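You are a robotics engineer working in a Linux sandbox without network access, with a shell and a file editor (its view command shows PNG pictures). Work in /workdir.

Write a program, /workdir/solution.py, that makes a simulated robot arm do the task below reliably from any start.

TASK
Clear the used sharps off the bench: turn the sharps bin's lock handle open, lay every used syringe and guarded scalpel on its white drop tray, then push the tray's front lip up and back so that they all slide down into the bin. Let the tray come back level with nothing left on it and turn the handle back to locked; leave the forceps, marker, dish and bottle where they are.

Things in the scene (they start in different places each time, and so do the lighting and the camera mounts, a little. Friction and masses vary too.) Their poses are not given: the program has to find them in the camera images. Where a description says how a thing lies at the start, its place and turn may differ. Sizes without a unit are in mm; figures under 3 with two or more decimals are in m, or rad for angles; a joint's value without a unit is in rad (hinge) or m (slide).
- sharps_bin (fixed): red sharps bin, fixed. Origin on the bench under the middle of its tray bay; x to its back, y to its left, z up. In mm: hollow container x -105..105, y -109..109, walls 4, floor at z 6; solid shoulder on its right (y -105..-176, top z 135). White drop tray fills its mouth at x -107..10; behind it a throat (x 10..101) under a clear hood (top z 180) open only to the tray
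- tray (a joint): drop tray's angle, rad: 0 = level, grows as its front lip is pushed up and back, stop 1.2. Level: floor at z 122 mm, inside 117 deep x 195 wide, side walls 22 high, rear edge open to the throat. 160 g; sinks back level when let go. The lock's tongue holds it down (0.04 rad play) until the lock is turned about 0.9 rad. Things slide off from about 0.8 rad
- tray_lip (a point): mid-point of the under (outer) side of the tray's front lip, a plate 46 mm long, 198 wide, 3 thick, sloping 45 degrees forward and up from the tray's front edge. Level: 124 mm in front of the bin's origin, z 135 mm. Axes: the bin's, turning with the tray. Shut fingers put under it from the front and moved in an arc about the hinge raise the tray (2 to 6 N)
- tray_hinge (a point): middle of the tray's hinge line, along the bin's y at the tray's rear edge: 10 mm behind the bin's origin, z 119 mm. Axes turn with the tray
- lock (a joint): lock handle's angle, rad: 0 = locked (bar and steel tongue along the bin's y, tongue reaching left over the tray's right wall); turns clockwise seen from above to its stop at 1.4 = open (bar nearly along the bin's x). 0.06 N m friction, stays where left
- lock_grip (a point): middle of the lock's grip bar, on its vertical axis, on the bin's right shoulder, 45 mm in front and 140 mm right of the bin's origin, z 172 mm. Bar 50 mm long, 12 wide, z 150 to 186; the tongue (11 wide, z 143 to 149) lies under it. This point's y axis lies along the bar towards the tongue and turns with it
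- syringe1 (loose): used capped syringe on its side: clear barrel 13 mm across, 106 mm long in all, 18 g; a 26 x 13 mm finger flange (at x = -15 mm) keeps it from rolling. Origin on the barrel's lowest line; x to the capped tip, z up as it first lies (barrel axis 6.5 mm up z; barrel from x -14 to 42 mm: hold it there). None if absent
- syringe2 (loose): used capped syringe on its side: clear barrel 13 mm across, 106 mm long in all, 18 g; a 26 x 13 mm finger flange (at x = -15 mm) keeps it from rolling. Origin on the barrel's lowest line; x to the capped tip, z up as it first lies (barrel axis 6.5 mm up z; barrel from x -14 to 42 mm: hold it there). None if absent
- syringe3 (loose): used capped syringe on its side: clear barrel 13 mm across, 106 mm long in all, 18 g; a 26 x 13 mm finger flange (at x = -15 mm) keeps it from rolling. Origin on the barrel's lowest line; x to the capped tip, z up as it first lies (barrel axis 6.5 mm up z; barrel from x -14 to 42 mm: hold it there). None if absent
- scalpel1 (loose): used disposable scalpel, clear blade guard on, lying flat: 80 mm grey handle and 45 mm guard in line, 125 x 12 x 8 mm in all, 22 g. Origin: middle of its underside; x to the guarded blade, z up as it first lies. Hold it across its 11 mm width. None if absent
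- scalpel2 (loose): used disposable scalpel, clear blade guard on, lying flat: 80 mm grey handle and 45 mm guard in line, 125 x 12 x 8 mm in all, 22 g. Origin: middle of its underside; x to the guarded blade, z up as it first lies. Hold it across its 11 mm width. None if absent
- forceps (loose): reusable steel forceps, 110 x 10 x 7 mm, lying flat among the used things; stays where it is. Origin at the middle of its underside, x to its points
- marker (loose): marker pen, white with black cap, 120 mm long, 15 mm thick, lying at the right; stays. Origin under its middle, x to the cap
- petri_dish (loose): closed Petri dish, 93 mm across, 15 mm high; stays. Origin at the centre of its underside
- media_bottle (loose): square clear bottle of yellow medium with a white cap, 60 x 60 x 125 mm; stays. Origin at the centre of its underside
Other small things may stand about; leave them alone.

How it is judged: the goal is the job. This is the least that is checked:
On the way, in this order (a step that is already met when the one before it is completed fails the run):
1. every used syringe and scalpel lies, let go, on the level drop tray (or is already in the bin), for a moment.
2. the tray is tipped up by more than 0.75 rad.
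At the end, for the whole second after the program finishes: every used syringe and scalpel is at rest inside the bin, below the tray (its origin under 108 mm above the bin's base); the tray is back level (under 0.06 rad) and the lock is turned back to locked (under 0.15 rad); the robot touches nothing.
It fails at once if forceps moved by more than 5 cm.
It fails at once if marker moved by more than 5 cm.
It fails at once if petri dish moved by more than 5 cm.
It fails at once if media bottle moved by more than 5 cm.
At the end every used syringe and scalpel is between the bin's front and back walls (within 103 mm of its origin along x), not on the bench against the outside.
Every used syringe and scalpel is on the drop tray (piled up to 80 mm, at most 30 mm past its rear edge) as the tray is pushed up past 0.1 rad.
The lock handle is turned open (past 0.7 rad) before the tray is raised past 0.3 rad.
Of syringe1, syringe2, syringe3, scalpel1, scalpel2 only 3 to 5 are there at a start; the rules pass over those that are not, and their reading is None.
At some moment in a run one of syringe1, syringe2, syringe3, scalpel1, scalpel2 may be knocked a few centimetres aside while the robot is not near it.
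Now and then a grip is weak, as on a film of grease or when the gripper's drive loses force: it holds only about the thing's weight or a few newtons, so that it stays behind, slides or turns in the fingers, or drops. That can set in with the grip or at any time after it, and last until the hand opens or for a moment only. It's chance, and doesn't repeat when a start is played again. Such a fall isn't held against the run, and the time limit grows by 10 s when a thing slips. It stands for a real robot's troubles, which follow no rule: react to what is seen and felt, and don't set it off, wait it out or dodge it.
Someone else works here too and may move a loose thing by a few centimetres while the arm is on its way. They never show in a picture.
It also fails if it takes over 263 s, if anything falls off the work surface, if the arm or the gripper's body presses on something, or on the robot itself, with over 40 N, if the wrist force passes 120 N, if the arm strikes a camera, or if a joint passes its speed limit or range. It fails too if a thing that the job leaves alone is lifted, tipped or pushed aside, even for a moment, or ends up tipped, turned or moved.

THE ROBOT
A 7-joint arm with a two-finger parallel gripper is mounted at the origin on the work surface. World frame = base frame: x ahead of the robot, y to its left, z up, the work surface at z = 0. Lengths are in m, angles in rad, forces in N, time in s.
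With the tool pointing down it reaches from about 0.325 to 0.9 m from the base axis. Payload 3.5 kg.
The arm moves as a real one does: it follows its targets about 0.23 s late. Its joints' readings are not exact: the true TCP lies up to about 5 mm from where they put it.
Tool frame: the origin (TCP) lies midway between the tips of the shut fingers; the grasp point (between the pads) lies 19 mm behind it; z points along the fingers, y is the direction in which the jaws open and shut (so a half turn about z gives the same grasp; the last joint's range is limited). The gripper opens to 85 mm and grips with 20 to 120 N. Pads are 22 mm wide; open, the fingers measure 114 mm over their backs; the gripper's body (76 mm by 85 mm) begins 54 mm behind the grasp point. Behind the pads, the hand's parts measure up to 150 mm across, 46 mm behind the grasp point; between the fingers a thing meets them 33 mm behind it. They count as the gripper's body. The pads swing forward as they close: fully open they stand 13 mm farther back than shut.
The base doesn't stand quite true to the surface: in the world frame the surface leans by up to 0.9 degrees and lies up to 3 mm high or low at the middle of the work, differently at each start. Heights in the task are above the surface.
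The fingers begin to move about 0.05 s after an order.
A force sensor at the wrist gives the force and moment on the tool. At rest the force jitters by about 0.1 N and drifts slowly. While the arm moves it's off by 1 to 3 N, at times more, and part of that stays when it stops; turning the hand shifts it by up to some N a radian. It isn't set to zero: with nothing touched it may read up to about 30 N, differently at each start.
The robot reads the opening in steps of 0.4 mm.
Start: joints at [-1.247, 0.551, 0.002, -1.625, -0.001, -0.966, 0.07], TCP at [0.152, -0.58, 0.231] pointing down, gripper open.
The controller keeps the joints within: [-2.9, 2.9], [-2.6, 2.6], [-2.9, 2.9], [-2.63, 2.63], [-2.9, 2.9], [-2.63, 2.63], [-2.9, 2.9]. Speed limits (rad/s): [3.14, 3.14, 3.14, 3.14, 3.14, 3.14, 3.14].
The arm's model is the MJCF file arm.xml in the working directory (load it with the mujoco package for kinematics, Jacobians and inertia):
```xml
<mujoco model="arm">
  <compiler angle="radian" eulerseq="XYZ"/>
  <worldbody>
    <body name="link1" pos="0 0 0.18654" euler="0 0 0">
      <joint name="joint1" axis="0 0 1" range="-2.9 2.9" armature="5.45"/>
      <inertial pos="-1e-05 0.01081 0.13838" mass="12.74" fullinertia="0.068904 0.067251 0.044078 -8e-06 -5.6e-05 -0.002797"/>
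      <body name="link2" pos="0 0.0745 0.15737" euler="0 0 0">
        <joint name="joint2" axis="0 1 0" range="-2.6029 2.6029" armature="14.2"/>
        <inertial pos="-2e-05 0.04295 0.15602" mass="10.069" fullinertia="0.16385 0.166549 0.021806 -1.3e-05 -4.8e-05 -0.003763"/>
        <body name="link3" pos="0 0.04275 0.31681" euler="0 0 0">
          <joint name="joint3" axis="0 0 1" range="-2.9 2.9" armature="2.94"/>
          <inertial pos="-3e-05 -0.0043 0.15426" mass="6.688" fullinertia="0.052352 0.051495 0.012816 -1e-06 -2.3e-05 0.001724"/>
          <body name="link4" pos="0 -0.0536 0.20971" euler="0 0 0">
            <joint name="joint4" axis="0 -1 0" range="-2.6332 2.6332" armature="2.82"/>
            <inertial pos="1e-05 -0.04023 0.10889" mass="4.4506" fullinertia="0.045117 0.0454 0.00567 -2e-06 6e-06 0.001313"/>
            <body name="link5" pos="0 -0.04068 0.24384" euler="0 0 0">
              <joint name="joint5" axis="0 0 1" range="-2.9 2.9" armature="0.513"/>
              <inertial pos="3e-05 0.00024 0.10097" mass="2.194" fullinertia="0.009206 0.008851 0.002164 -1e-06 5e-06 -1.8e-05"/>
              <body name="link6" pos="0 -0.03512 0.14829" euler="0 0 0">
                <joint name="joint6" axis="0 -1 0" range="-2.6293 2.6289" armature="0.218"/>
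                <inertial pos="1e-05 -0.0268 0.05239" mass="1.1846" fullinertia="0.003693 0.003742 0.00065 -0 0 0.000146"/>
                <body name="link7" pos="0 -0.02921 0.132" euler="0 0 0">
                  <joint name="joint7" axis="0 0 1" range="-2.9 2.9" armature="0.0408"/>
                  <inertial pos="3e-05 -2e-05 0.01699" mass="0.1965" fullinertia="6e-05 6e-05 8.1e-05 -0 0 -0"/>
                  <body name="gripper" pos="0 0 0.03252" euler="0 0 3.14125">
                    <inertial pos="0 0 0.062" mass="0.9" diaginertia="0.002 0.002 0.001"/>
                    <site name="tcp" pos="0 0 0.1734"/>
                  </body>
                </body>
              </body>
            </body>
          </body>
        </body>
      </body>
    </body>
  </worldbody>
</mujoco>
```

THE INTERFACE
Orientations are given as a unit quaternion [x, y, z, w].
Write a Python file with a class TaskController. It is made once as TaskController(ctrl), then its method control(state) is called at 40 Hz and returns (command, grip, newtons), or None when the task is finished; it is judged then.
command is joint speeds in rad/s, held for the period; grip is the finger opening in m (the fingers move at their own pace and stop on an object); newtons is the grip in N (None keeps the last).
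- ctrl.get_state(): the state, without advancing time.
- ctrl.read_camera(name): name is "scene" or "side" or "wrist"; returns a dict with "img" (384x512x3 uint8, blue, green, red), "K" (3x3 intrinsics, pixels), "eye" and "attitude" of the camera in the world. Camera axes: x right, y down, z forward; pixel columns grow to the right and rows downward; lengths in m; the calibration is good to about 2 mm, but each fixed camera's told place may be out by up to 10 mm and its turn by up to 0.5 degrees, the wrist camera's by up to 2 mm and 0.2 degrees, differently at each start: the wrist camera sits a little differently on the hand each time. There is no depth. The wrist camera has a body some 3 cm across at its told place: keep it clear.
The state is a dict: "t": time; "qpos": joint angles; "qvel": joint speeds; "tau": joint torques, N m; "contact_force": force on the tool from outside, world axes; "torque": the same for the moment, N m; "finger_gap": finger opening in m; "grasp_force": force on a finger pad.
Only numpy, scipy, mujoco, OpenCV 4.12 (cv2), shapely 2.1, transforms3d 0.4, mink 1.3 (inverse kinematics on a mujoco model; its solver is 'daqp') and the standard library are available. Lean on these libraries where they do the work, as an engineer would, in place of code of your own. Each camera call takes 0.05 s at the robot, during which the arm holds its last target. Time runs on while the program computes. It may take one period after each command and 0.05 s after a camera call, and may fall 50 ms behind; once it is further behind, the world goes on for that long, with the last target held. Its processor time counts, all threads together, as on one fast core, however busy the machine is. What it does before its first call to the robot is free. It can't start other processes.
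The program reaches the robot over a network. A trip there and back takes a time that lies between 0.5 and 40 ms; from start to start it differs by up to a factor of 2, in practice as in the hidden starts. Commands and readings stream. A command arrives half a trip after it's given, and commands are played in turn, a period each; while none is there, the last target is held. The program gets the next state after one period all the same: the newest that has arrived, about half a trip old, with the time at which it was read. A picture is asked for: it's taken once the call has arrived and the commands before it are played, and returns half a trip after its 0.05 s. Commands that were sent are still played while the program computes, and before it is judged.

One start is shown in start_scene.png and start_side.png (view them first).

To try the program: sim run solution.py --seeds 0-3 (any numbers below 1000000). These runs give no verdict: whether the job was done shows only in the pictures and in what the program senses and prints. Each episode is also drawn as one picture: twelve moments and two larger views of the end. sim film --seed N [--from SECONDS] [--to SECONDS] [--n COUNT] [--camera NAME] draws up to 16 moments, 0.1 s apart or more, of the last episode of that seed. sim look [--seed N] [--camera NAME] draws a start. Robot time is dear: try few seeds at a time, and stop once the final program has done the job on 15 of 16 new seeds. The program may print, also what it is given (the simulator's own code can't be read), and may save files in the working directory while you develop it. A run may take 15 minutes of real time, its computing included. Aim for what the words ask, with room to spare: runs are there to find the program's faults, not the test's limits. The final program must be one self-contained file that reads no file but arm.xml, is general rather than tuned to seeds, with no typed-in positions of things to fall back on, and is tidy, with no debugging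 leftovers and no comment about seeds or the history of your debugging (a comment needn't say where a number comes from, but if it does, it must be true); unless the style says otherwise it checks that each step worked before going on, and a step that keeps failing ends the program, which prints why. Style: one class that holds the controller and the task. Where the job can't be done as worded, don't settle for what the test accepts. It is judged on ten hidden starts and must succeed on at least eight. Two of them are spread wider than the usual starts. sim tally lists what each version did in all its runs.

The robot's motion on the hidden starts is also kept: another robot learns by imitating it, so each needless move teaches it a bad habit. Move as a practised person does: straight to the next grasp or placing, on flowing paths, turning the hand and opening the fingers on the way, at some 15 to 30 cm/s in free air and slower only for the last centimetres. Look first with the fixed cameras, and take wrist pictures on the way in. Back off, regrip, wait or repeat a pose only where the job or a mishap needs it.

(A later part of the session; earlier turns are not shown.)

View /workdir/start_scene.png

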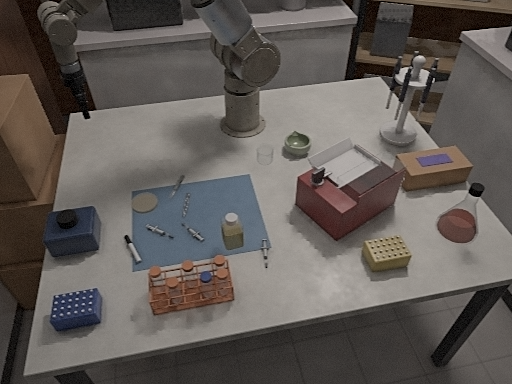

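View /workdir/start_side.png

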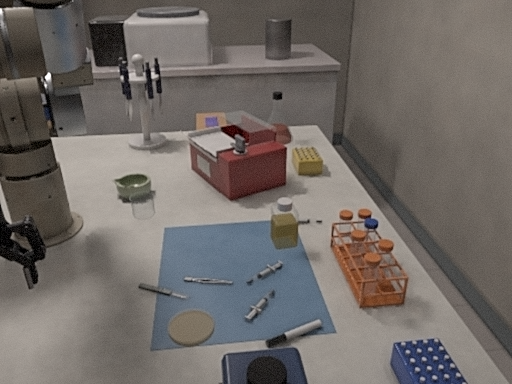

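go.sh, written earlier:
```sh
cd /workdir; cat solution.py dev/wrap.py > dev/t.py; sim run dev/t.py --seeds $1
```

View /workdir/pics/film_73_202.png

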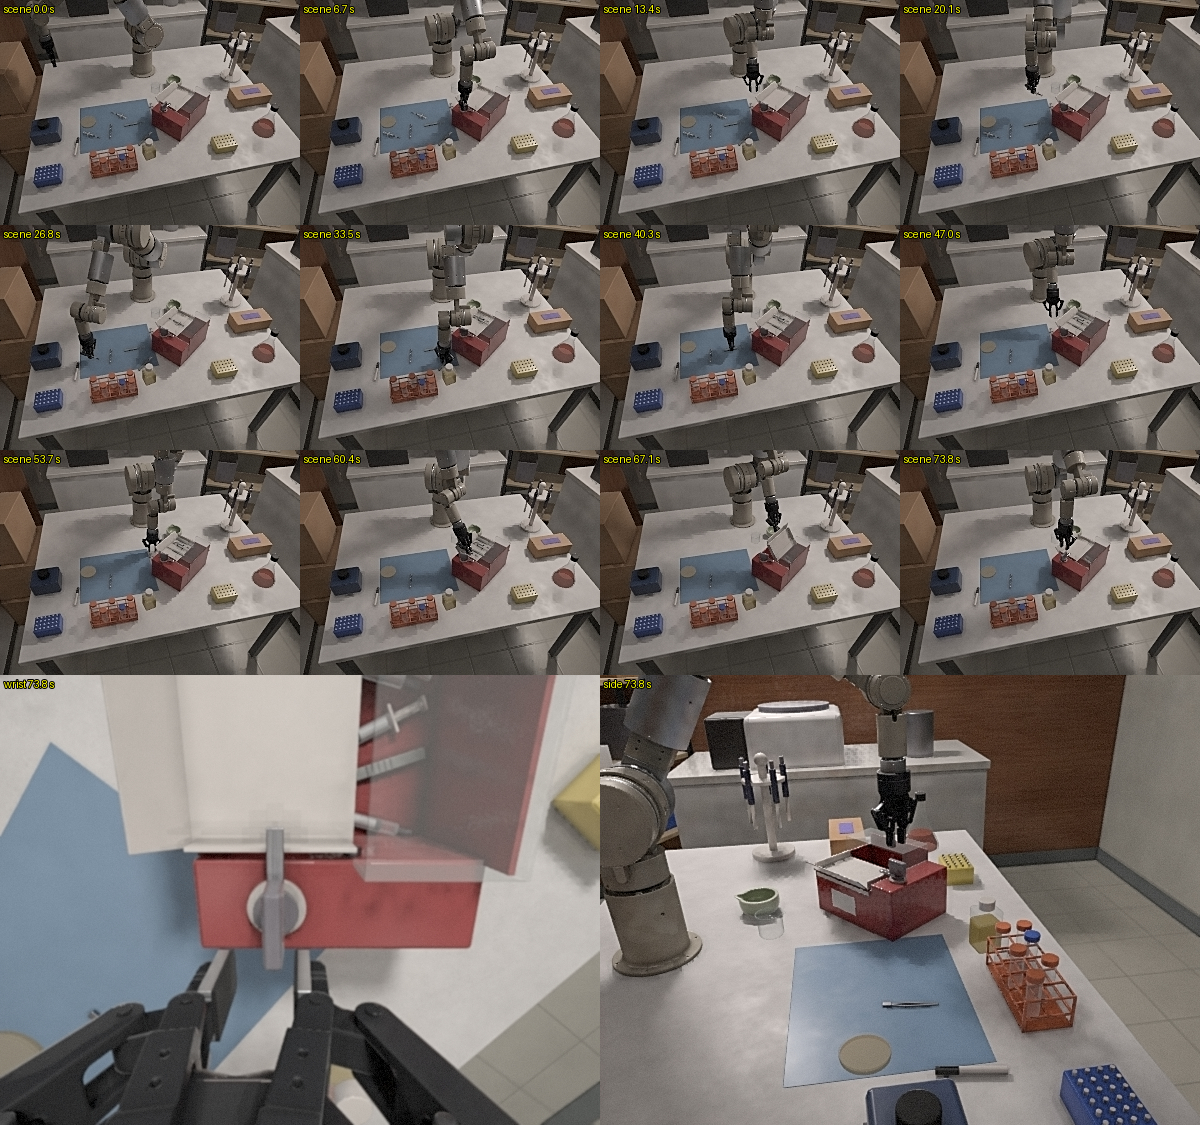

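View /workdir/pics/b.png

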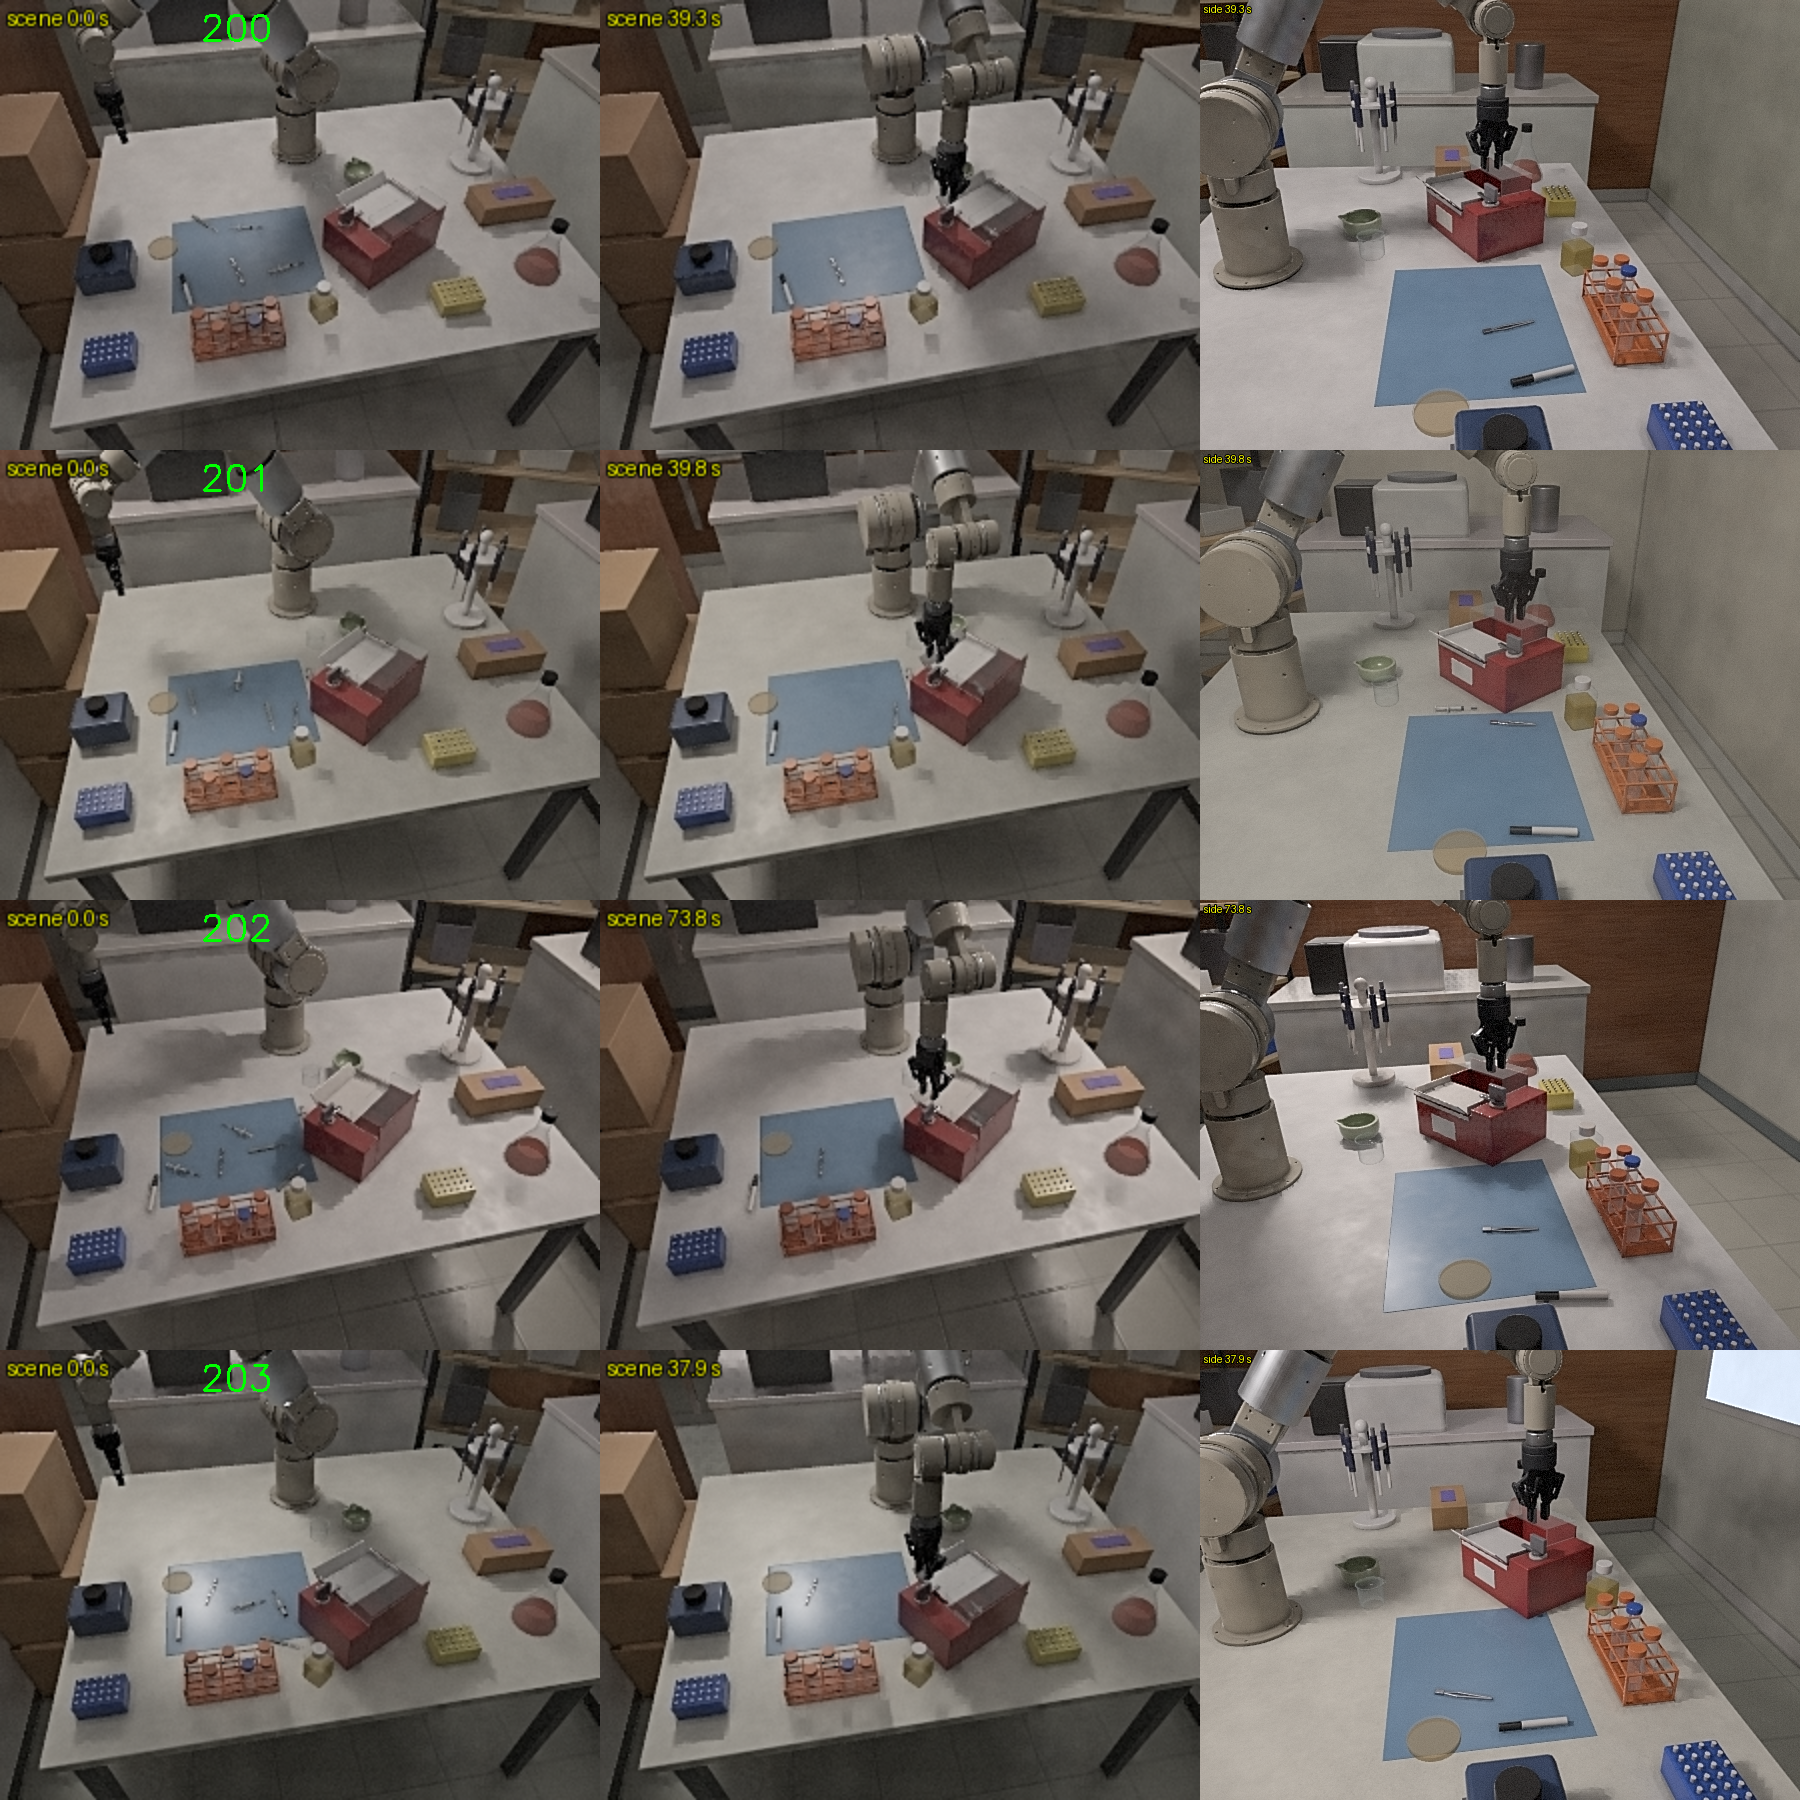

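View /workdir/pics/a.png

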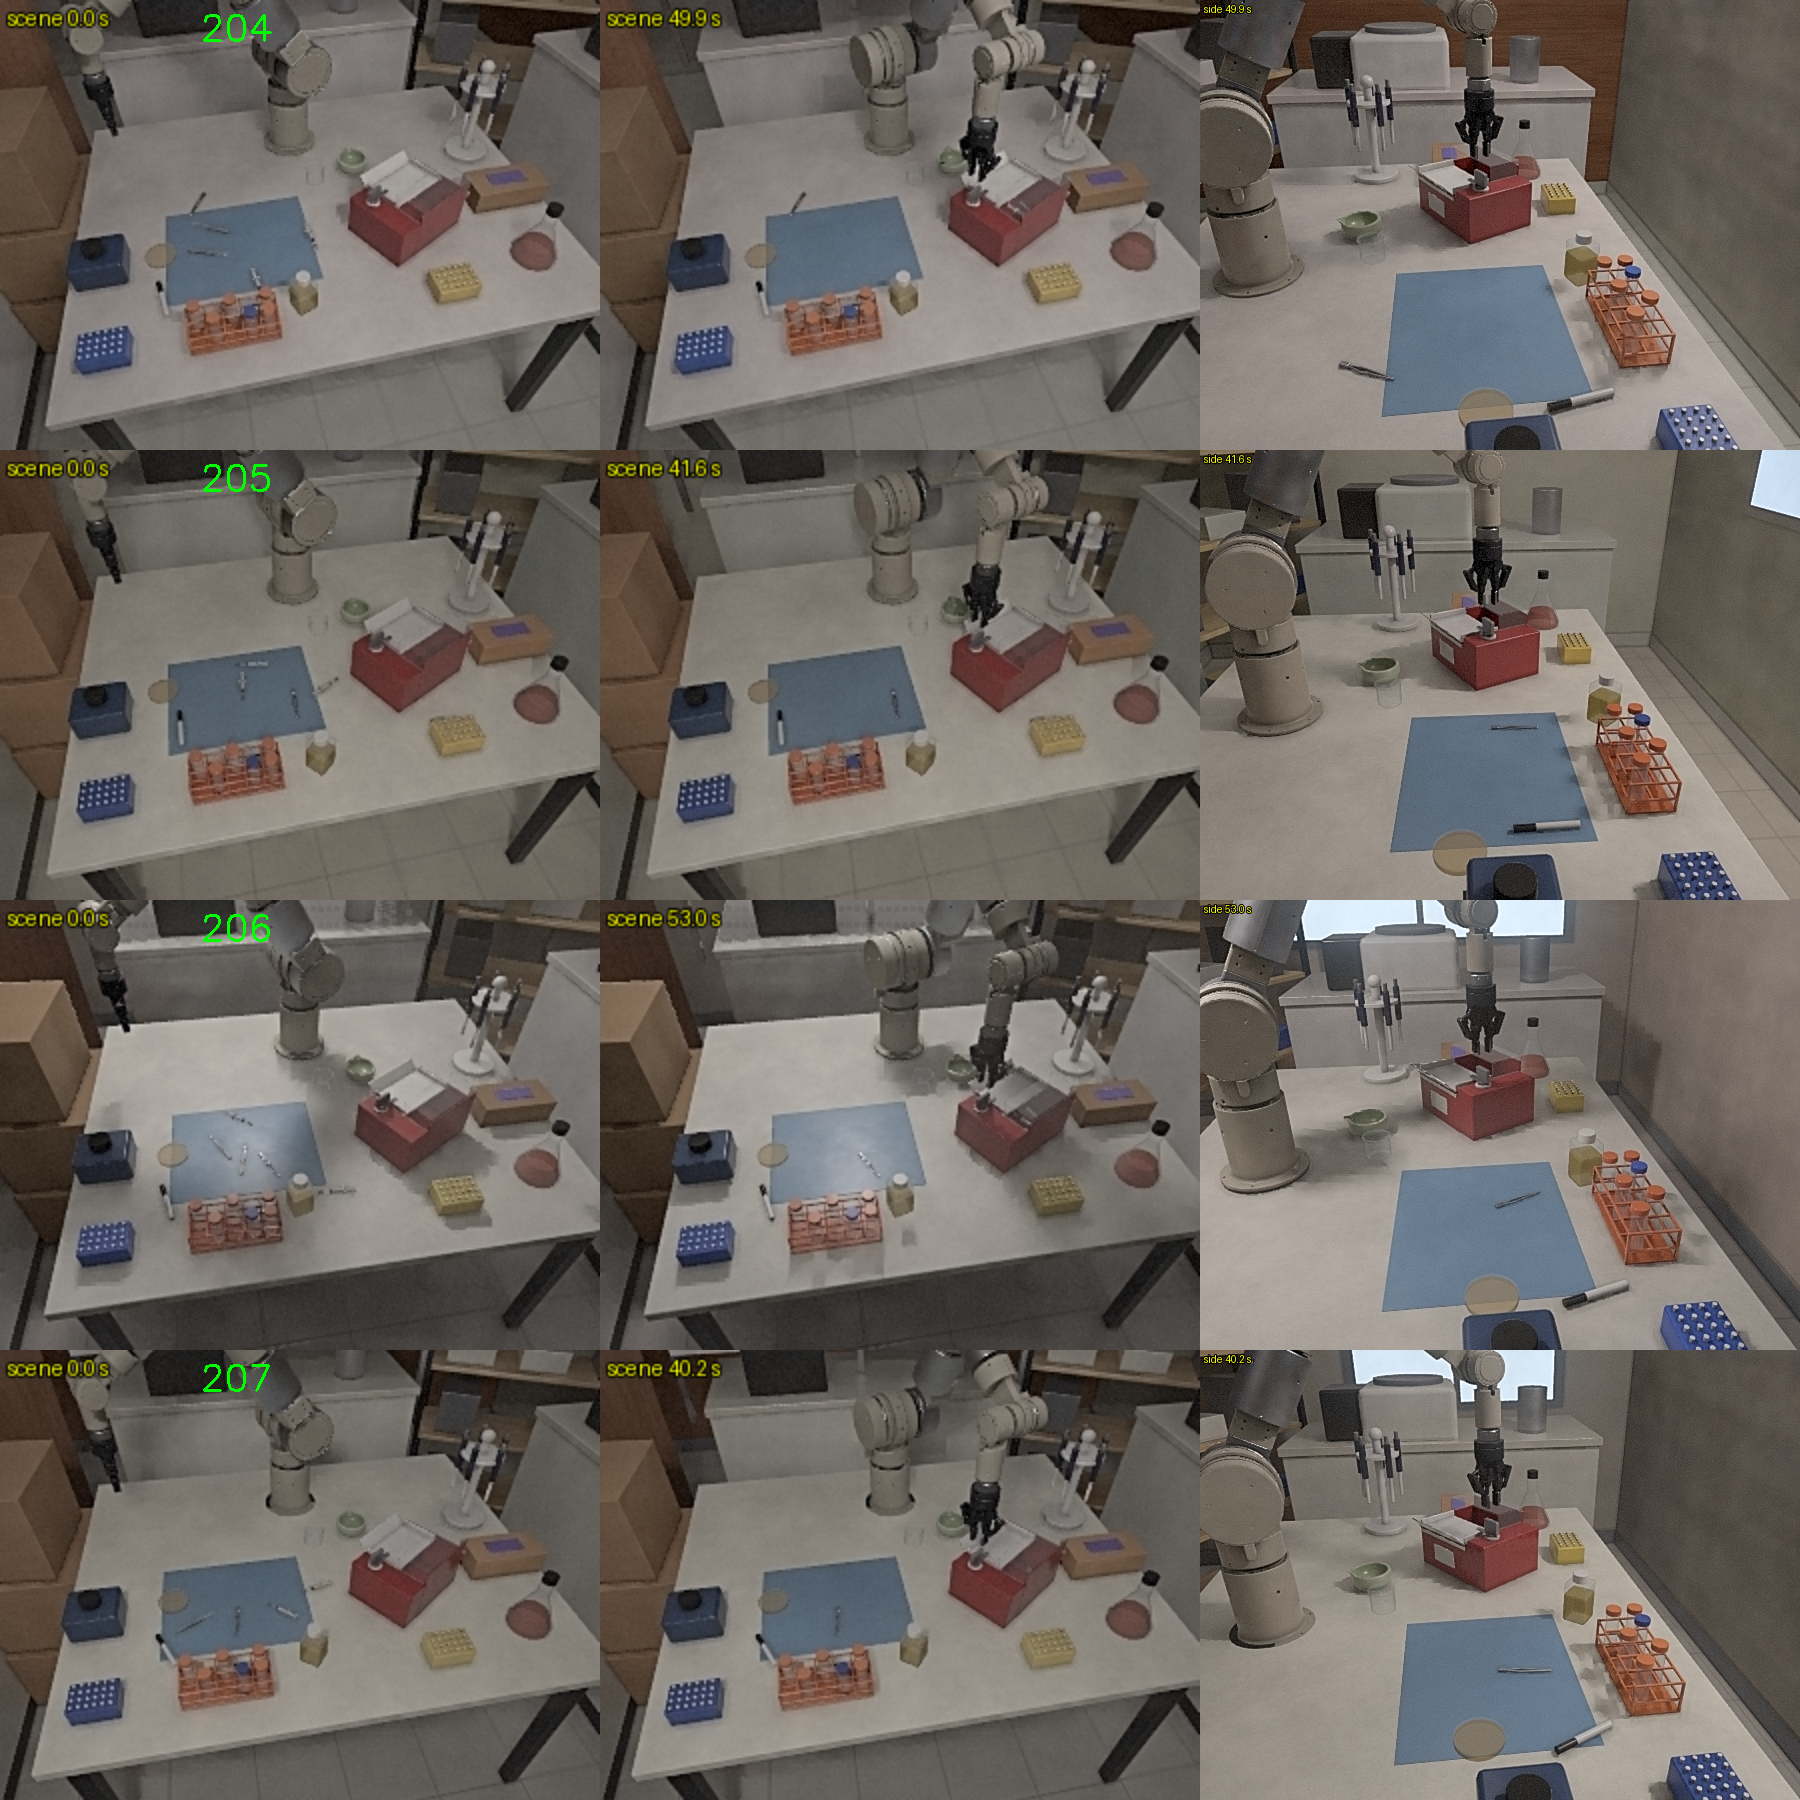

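```bash
cd /workdir; sh dev/go.sh 201-202 | cut -c1-250; python - <<'E'
import cv2,numpy as np
fs=['53_12','53_13','53_14','59_15','59_16','59_17','59_18','59_19','59_20','63_22','63_23','65_25']
ims=[cv2.imread('pics/film_%s.png'%f)[775:1125,640:1140] for f in fs]
cv2.imwrite('pics/b.png',np.vstack([np.hstack(ims[i:i+4]) for i in (0,4,8)]))
E
```

View /workdir/pics/b.png

```text
seed 201: ran (39.83 s)
  peaks (forces smoothed over 0.04 s; joint_speed as a share of its limit): {'wrist_N': 27.42, 'joint_speed': 0.62}; upsets: ['scalpel1 knocked at 10.1 s']
  printed:
    3.56 lock [ 0.5396  0.1583 -0.0046  0.6295] sc(0.455,-0.395,0.16|41) ma(0.591,-0.449,3.03|21) sy(0.384,-0.243,2.90|42) sc(0.562,-0.166,0.05|27) fo(0.575,-0.090,-0.14|23)
    6.66 transfer syringe [ 0.3839 -0.2431  0.005 ] sc(0.455,-0.395,0.16|41) ma(0.591,-0.449,3.03|21) sy(0.384,-0.243,2.90|42) sc(0.562,-0.166,0.05|27) fo(0.575,-0.090,-0.14|23)
    11.22  pick True gap 0.0115 clr 0.030 hold 0.006 pitch 0.00 roll 0.00 yaw -0.25 h -0.0044 exp 0.0000
    13.94 transfer scalpel [ 0.5608 -0.1661  0.005 ] 
    17.71  pick True gap 0.0100 clr 0.030 hold -0.005 pitch 0.00 roll 0.00 yaw 0.06 h -0.0032 exp -0.0038
    20.48 transfer scalpel [ 0.4562 -0.3955  0.0016] 
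    25.27  pick True gap 0.0100 clr 0.030 hold -0.005 pitch 0.00 roll 0.00 yaw 0.16 h -0.0056 exp -0.0036
    29.52 tip 3 ma(0.593,-0.450,3.01|33) fo(0.574,-0.088,-0.14|66)
    35.10 lock [ 0.5395  0.1582 -0.0047  0.6288] 
    Done: 3 sharps tipped into the bin, tray level and locked.
    key 1.4967
seed 202: ran (73.95 s)
  peaks (forces smoothed over 0.04 s; joint_speed as a share of its limit): {'wrist_N': 36.34, 'joint_speed': 0.7}; upsets: ['syringe1 knocked at 31.5 s']
  printed:
    3.55 lock [ 0.5262  0.1499 -0.0068  0.6735] sy(0.565,-0.406,1.00|27) fo(0.558,-0.297,-0.14|32) sy(0.440,-0.236,-2.22|46) ma(0.631,-0.487,3.00|14) ma(0.548,-0.478,-0.07|6) sc(0.529,-0.151,1.61|38) sc(0.648,-0.107,2.29|30) sy(0.429,-0.021,-0.05|6)
    6.97 transfer syringe [ 0.4293 -0.0206  0.005 ] sy(0.565,-0.406,1.00|27) fo(0.558,-0.297,-0.14|32) sy(0.440,-0.236,-2.22|46) ma(0.631,-0.487,3.00|14) ma(0.548,-0.478,-0.07|6) sc(0.529,-0.151,1.61|38) sc(0.648,-0.107,2.29|30) sy(0.429,-0.021,-0.05
    15.28 transfer syringe [ 0.4384 -0.2381  0.005 ] sy(0.565,-0.406,1.00|27) fo(0.556,-0.297,-0.12|82) sy(0.438,-0.238,-2.26|94) ma(0.631,-0.487,3.00|14) ma(0.548,-0.478,-0.07|6) sc(0.528,-0.153,1.62|92) sc(0.646,-0.109,2.31|71) sy(0.430,-0.023,-0.0
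    19.00  pick True gap 0.0115 clr 0.030 hold 0.006 pitch 0.00 roll 0.00 yaw 0.90 h -0.0016 exp 0.0000
    21.65 transfer syringe [ 0.5638 -0.4053  0.005 ] 
    26.33  pick True gap 0.0115 clr 0.030 hold 0.006 pitch 0.00 roll 0.00 yaw 0.98 h -0.0029 exp -0.0014
    29.66 transfer scalpel [ 0.6477 -0.1076  0.0036] 
    33.69  pick True gap 0.0100 clr 0.018 hold -0.005 pitch 0.00 roll 0.00 yaw -0.84 h -0.0023 exp -0.0016
    36.47 transfer scalpel [ 0.5295 -0.1517  0.0031] 
    40.25  pick True gap 0.0100 clr 0.016 hold -0.017 pitch 0.00 roll 0.00 yaw 1.62 h -0.0018 exp -0.0019
    42.95 transfer syringe [ 0.4293 -0.0233  0.0033] fo(0.559,-0.298,-0.12|152) ma(0.630,-0.491,2.99|48) ma(0.549,-0.473,-0.17|10) sy(0.429,-0.023,-0.05|36)
    50.52 transfer scalpel [ 0.3862 -0.0113  0.0041] 
    Missed the scalpel; looking again.
    54.60  pick False gap 0.0279 clr 0.015 hold -0.030 pitch 0.00 roll 0.00 yaw -0.24 h -0.0018 exp -0.0008
    54.60 transfer scalpel [ 0.3862 -0.0115  0.0041] fo(0.556,-0.298,-0.12|212) ma(0.630,-0.491,2.99|48) ma(0.549,-0.473,-0.17|10) sy(0.429,-0.023,-0.05|36) sc(0.386,-0.011,-0.24|9)
    54.97 transfer syringe [ 0.4287 -0.0228  0.0039] fo(0.556,-0.298,-0.12|212) ma(0.630,-0.491,2.99|48) ma(0.549,-0.473,-0.17|10) sy(0.429,-0.023,-0.04|51) sc(0.386,-0.011,-0.24|1)
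    57.91  pick True gap 0.0111 clr 0.021 hold 0.006 pitch -0.55 roll 0.00 yaw -0.04 h -0.0013 exp 0.0047
    63.23  looked [ 0.3897 -0.0015 -0.0049] fo(0.556,-0.298,-0.12|212) ma(0.630,-0.491,2.99|48) ma(0.549,-0.473,-0.17|10) laid 5
    63.23 tip 5 fo(0.556,-0.298,-0.12|212) ma(0.630,-0.491,2.99|48) ma(0.549,-0.473,-0.17|10)
    69.12 lock [ 0.5259  0.148  -0.0049  0.6827] 
    Done: 5 sharps tipped into the bin, tray level and locked.
    key 1.4680
seed 201 drawn, picture: /workdir/pics/film_75_201.png
seed 202 drawn, picture: /workdir/pics/film_75_202.png
2 run
```

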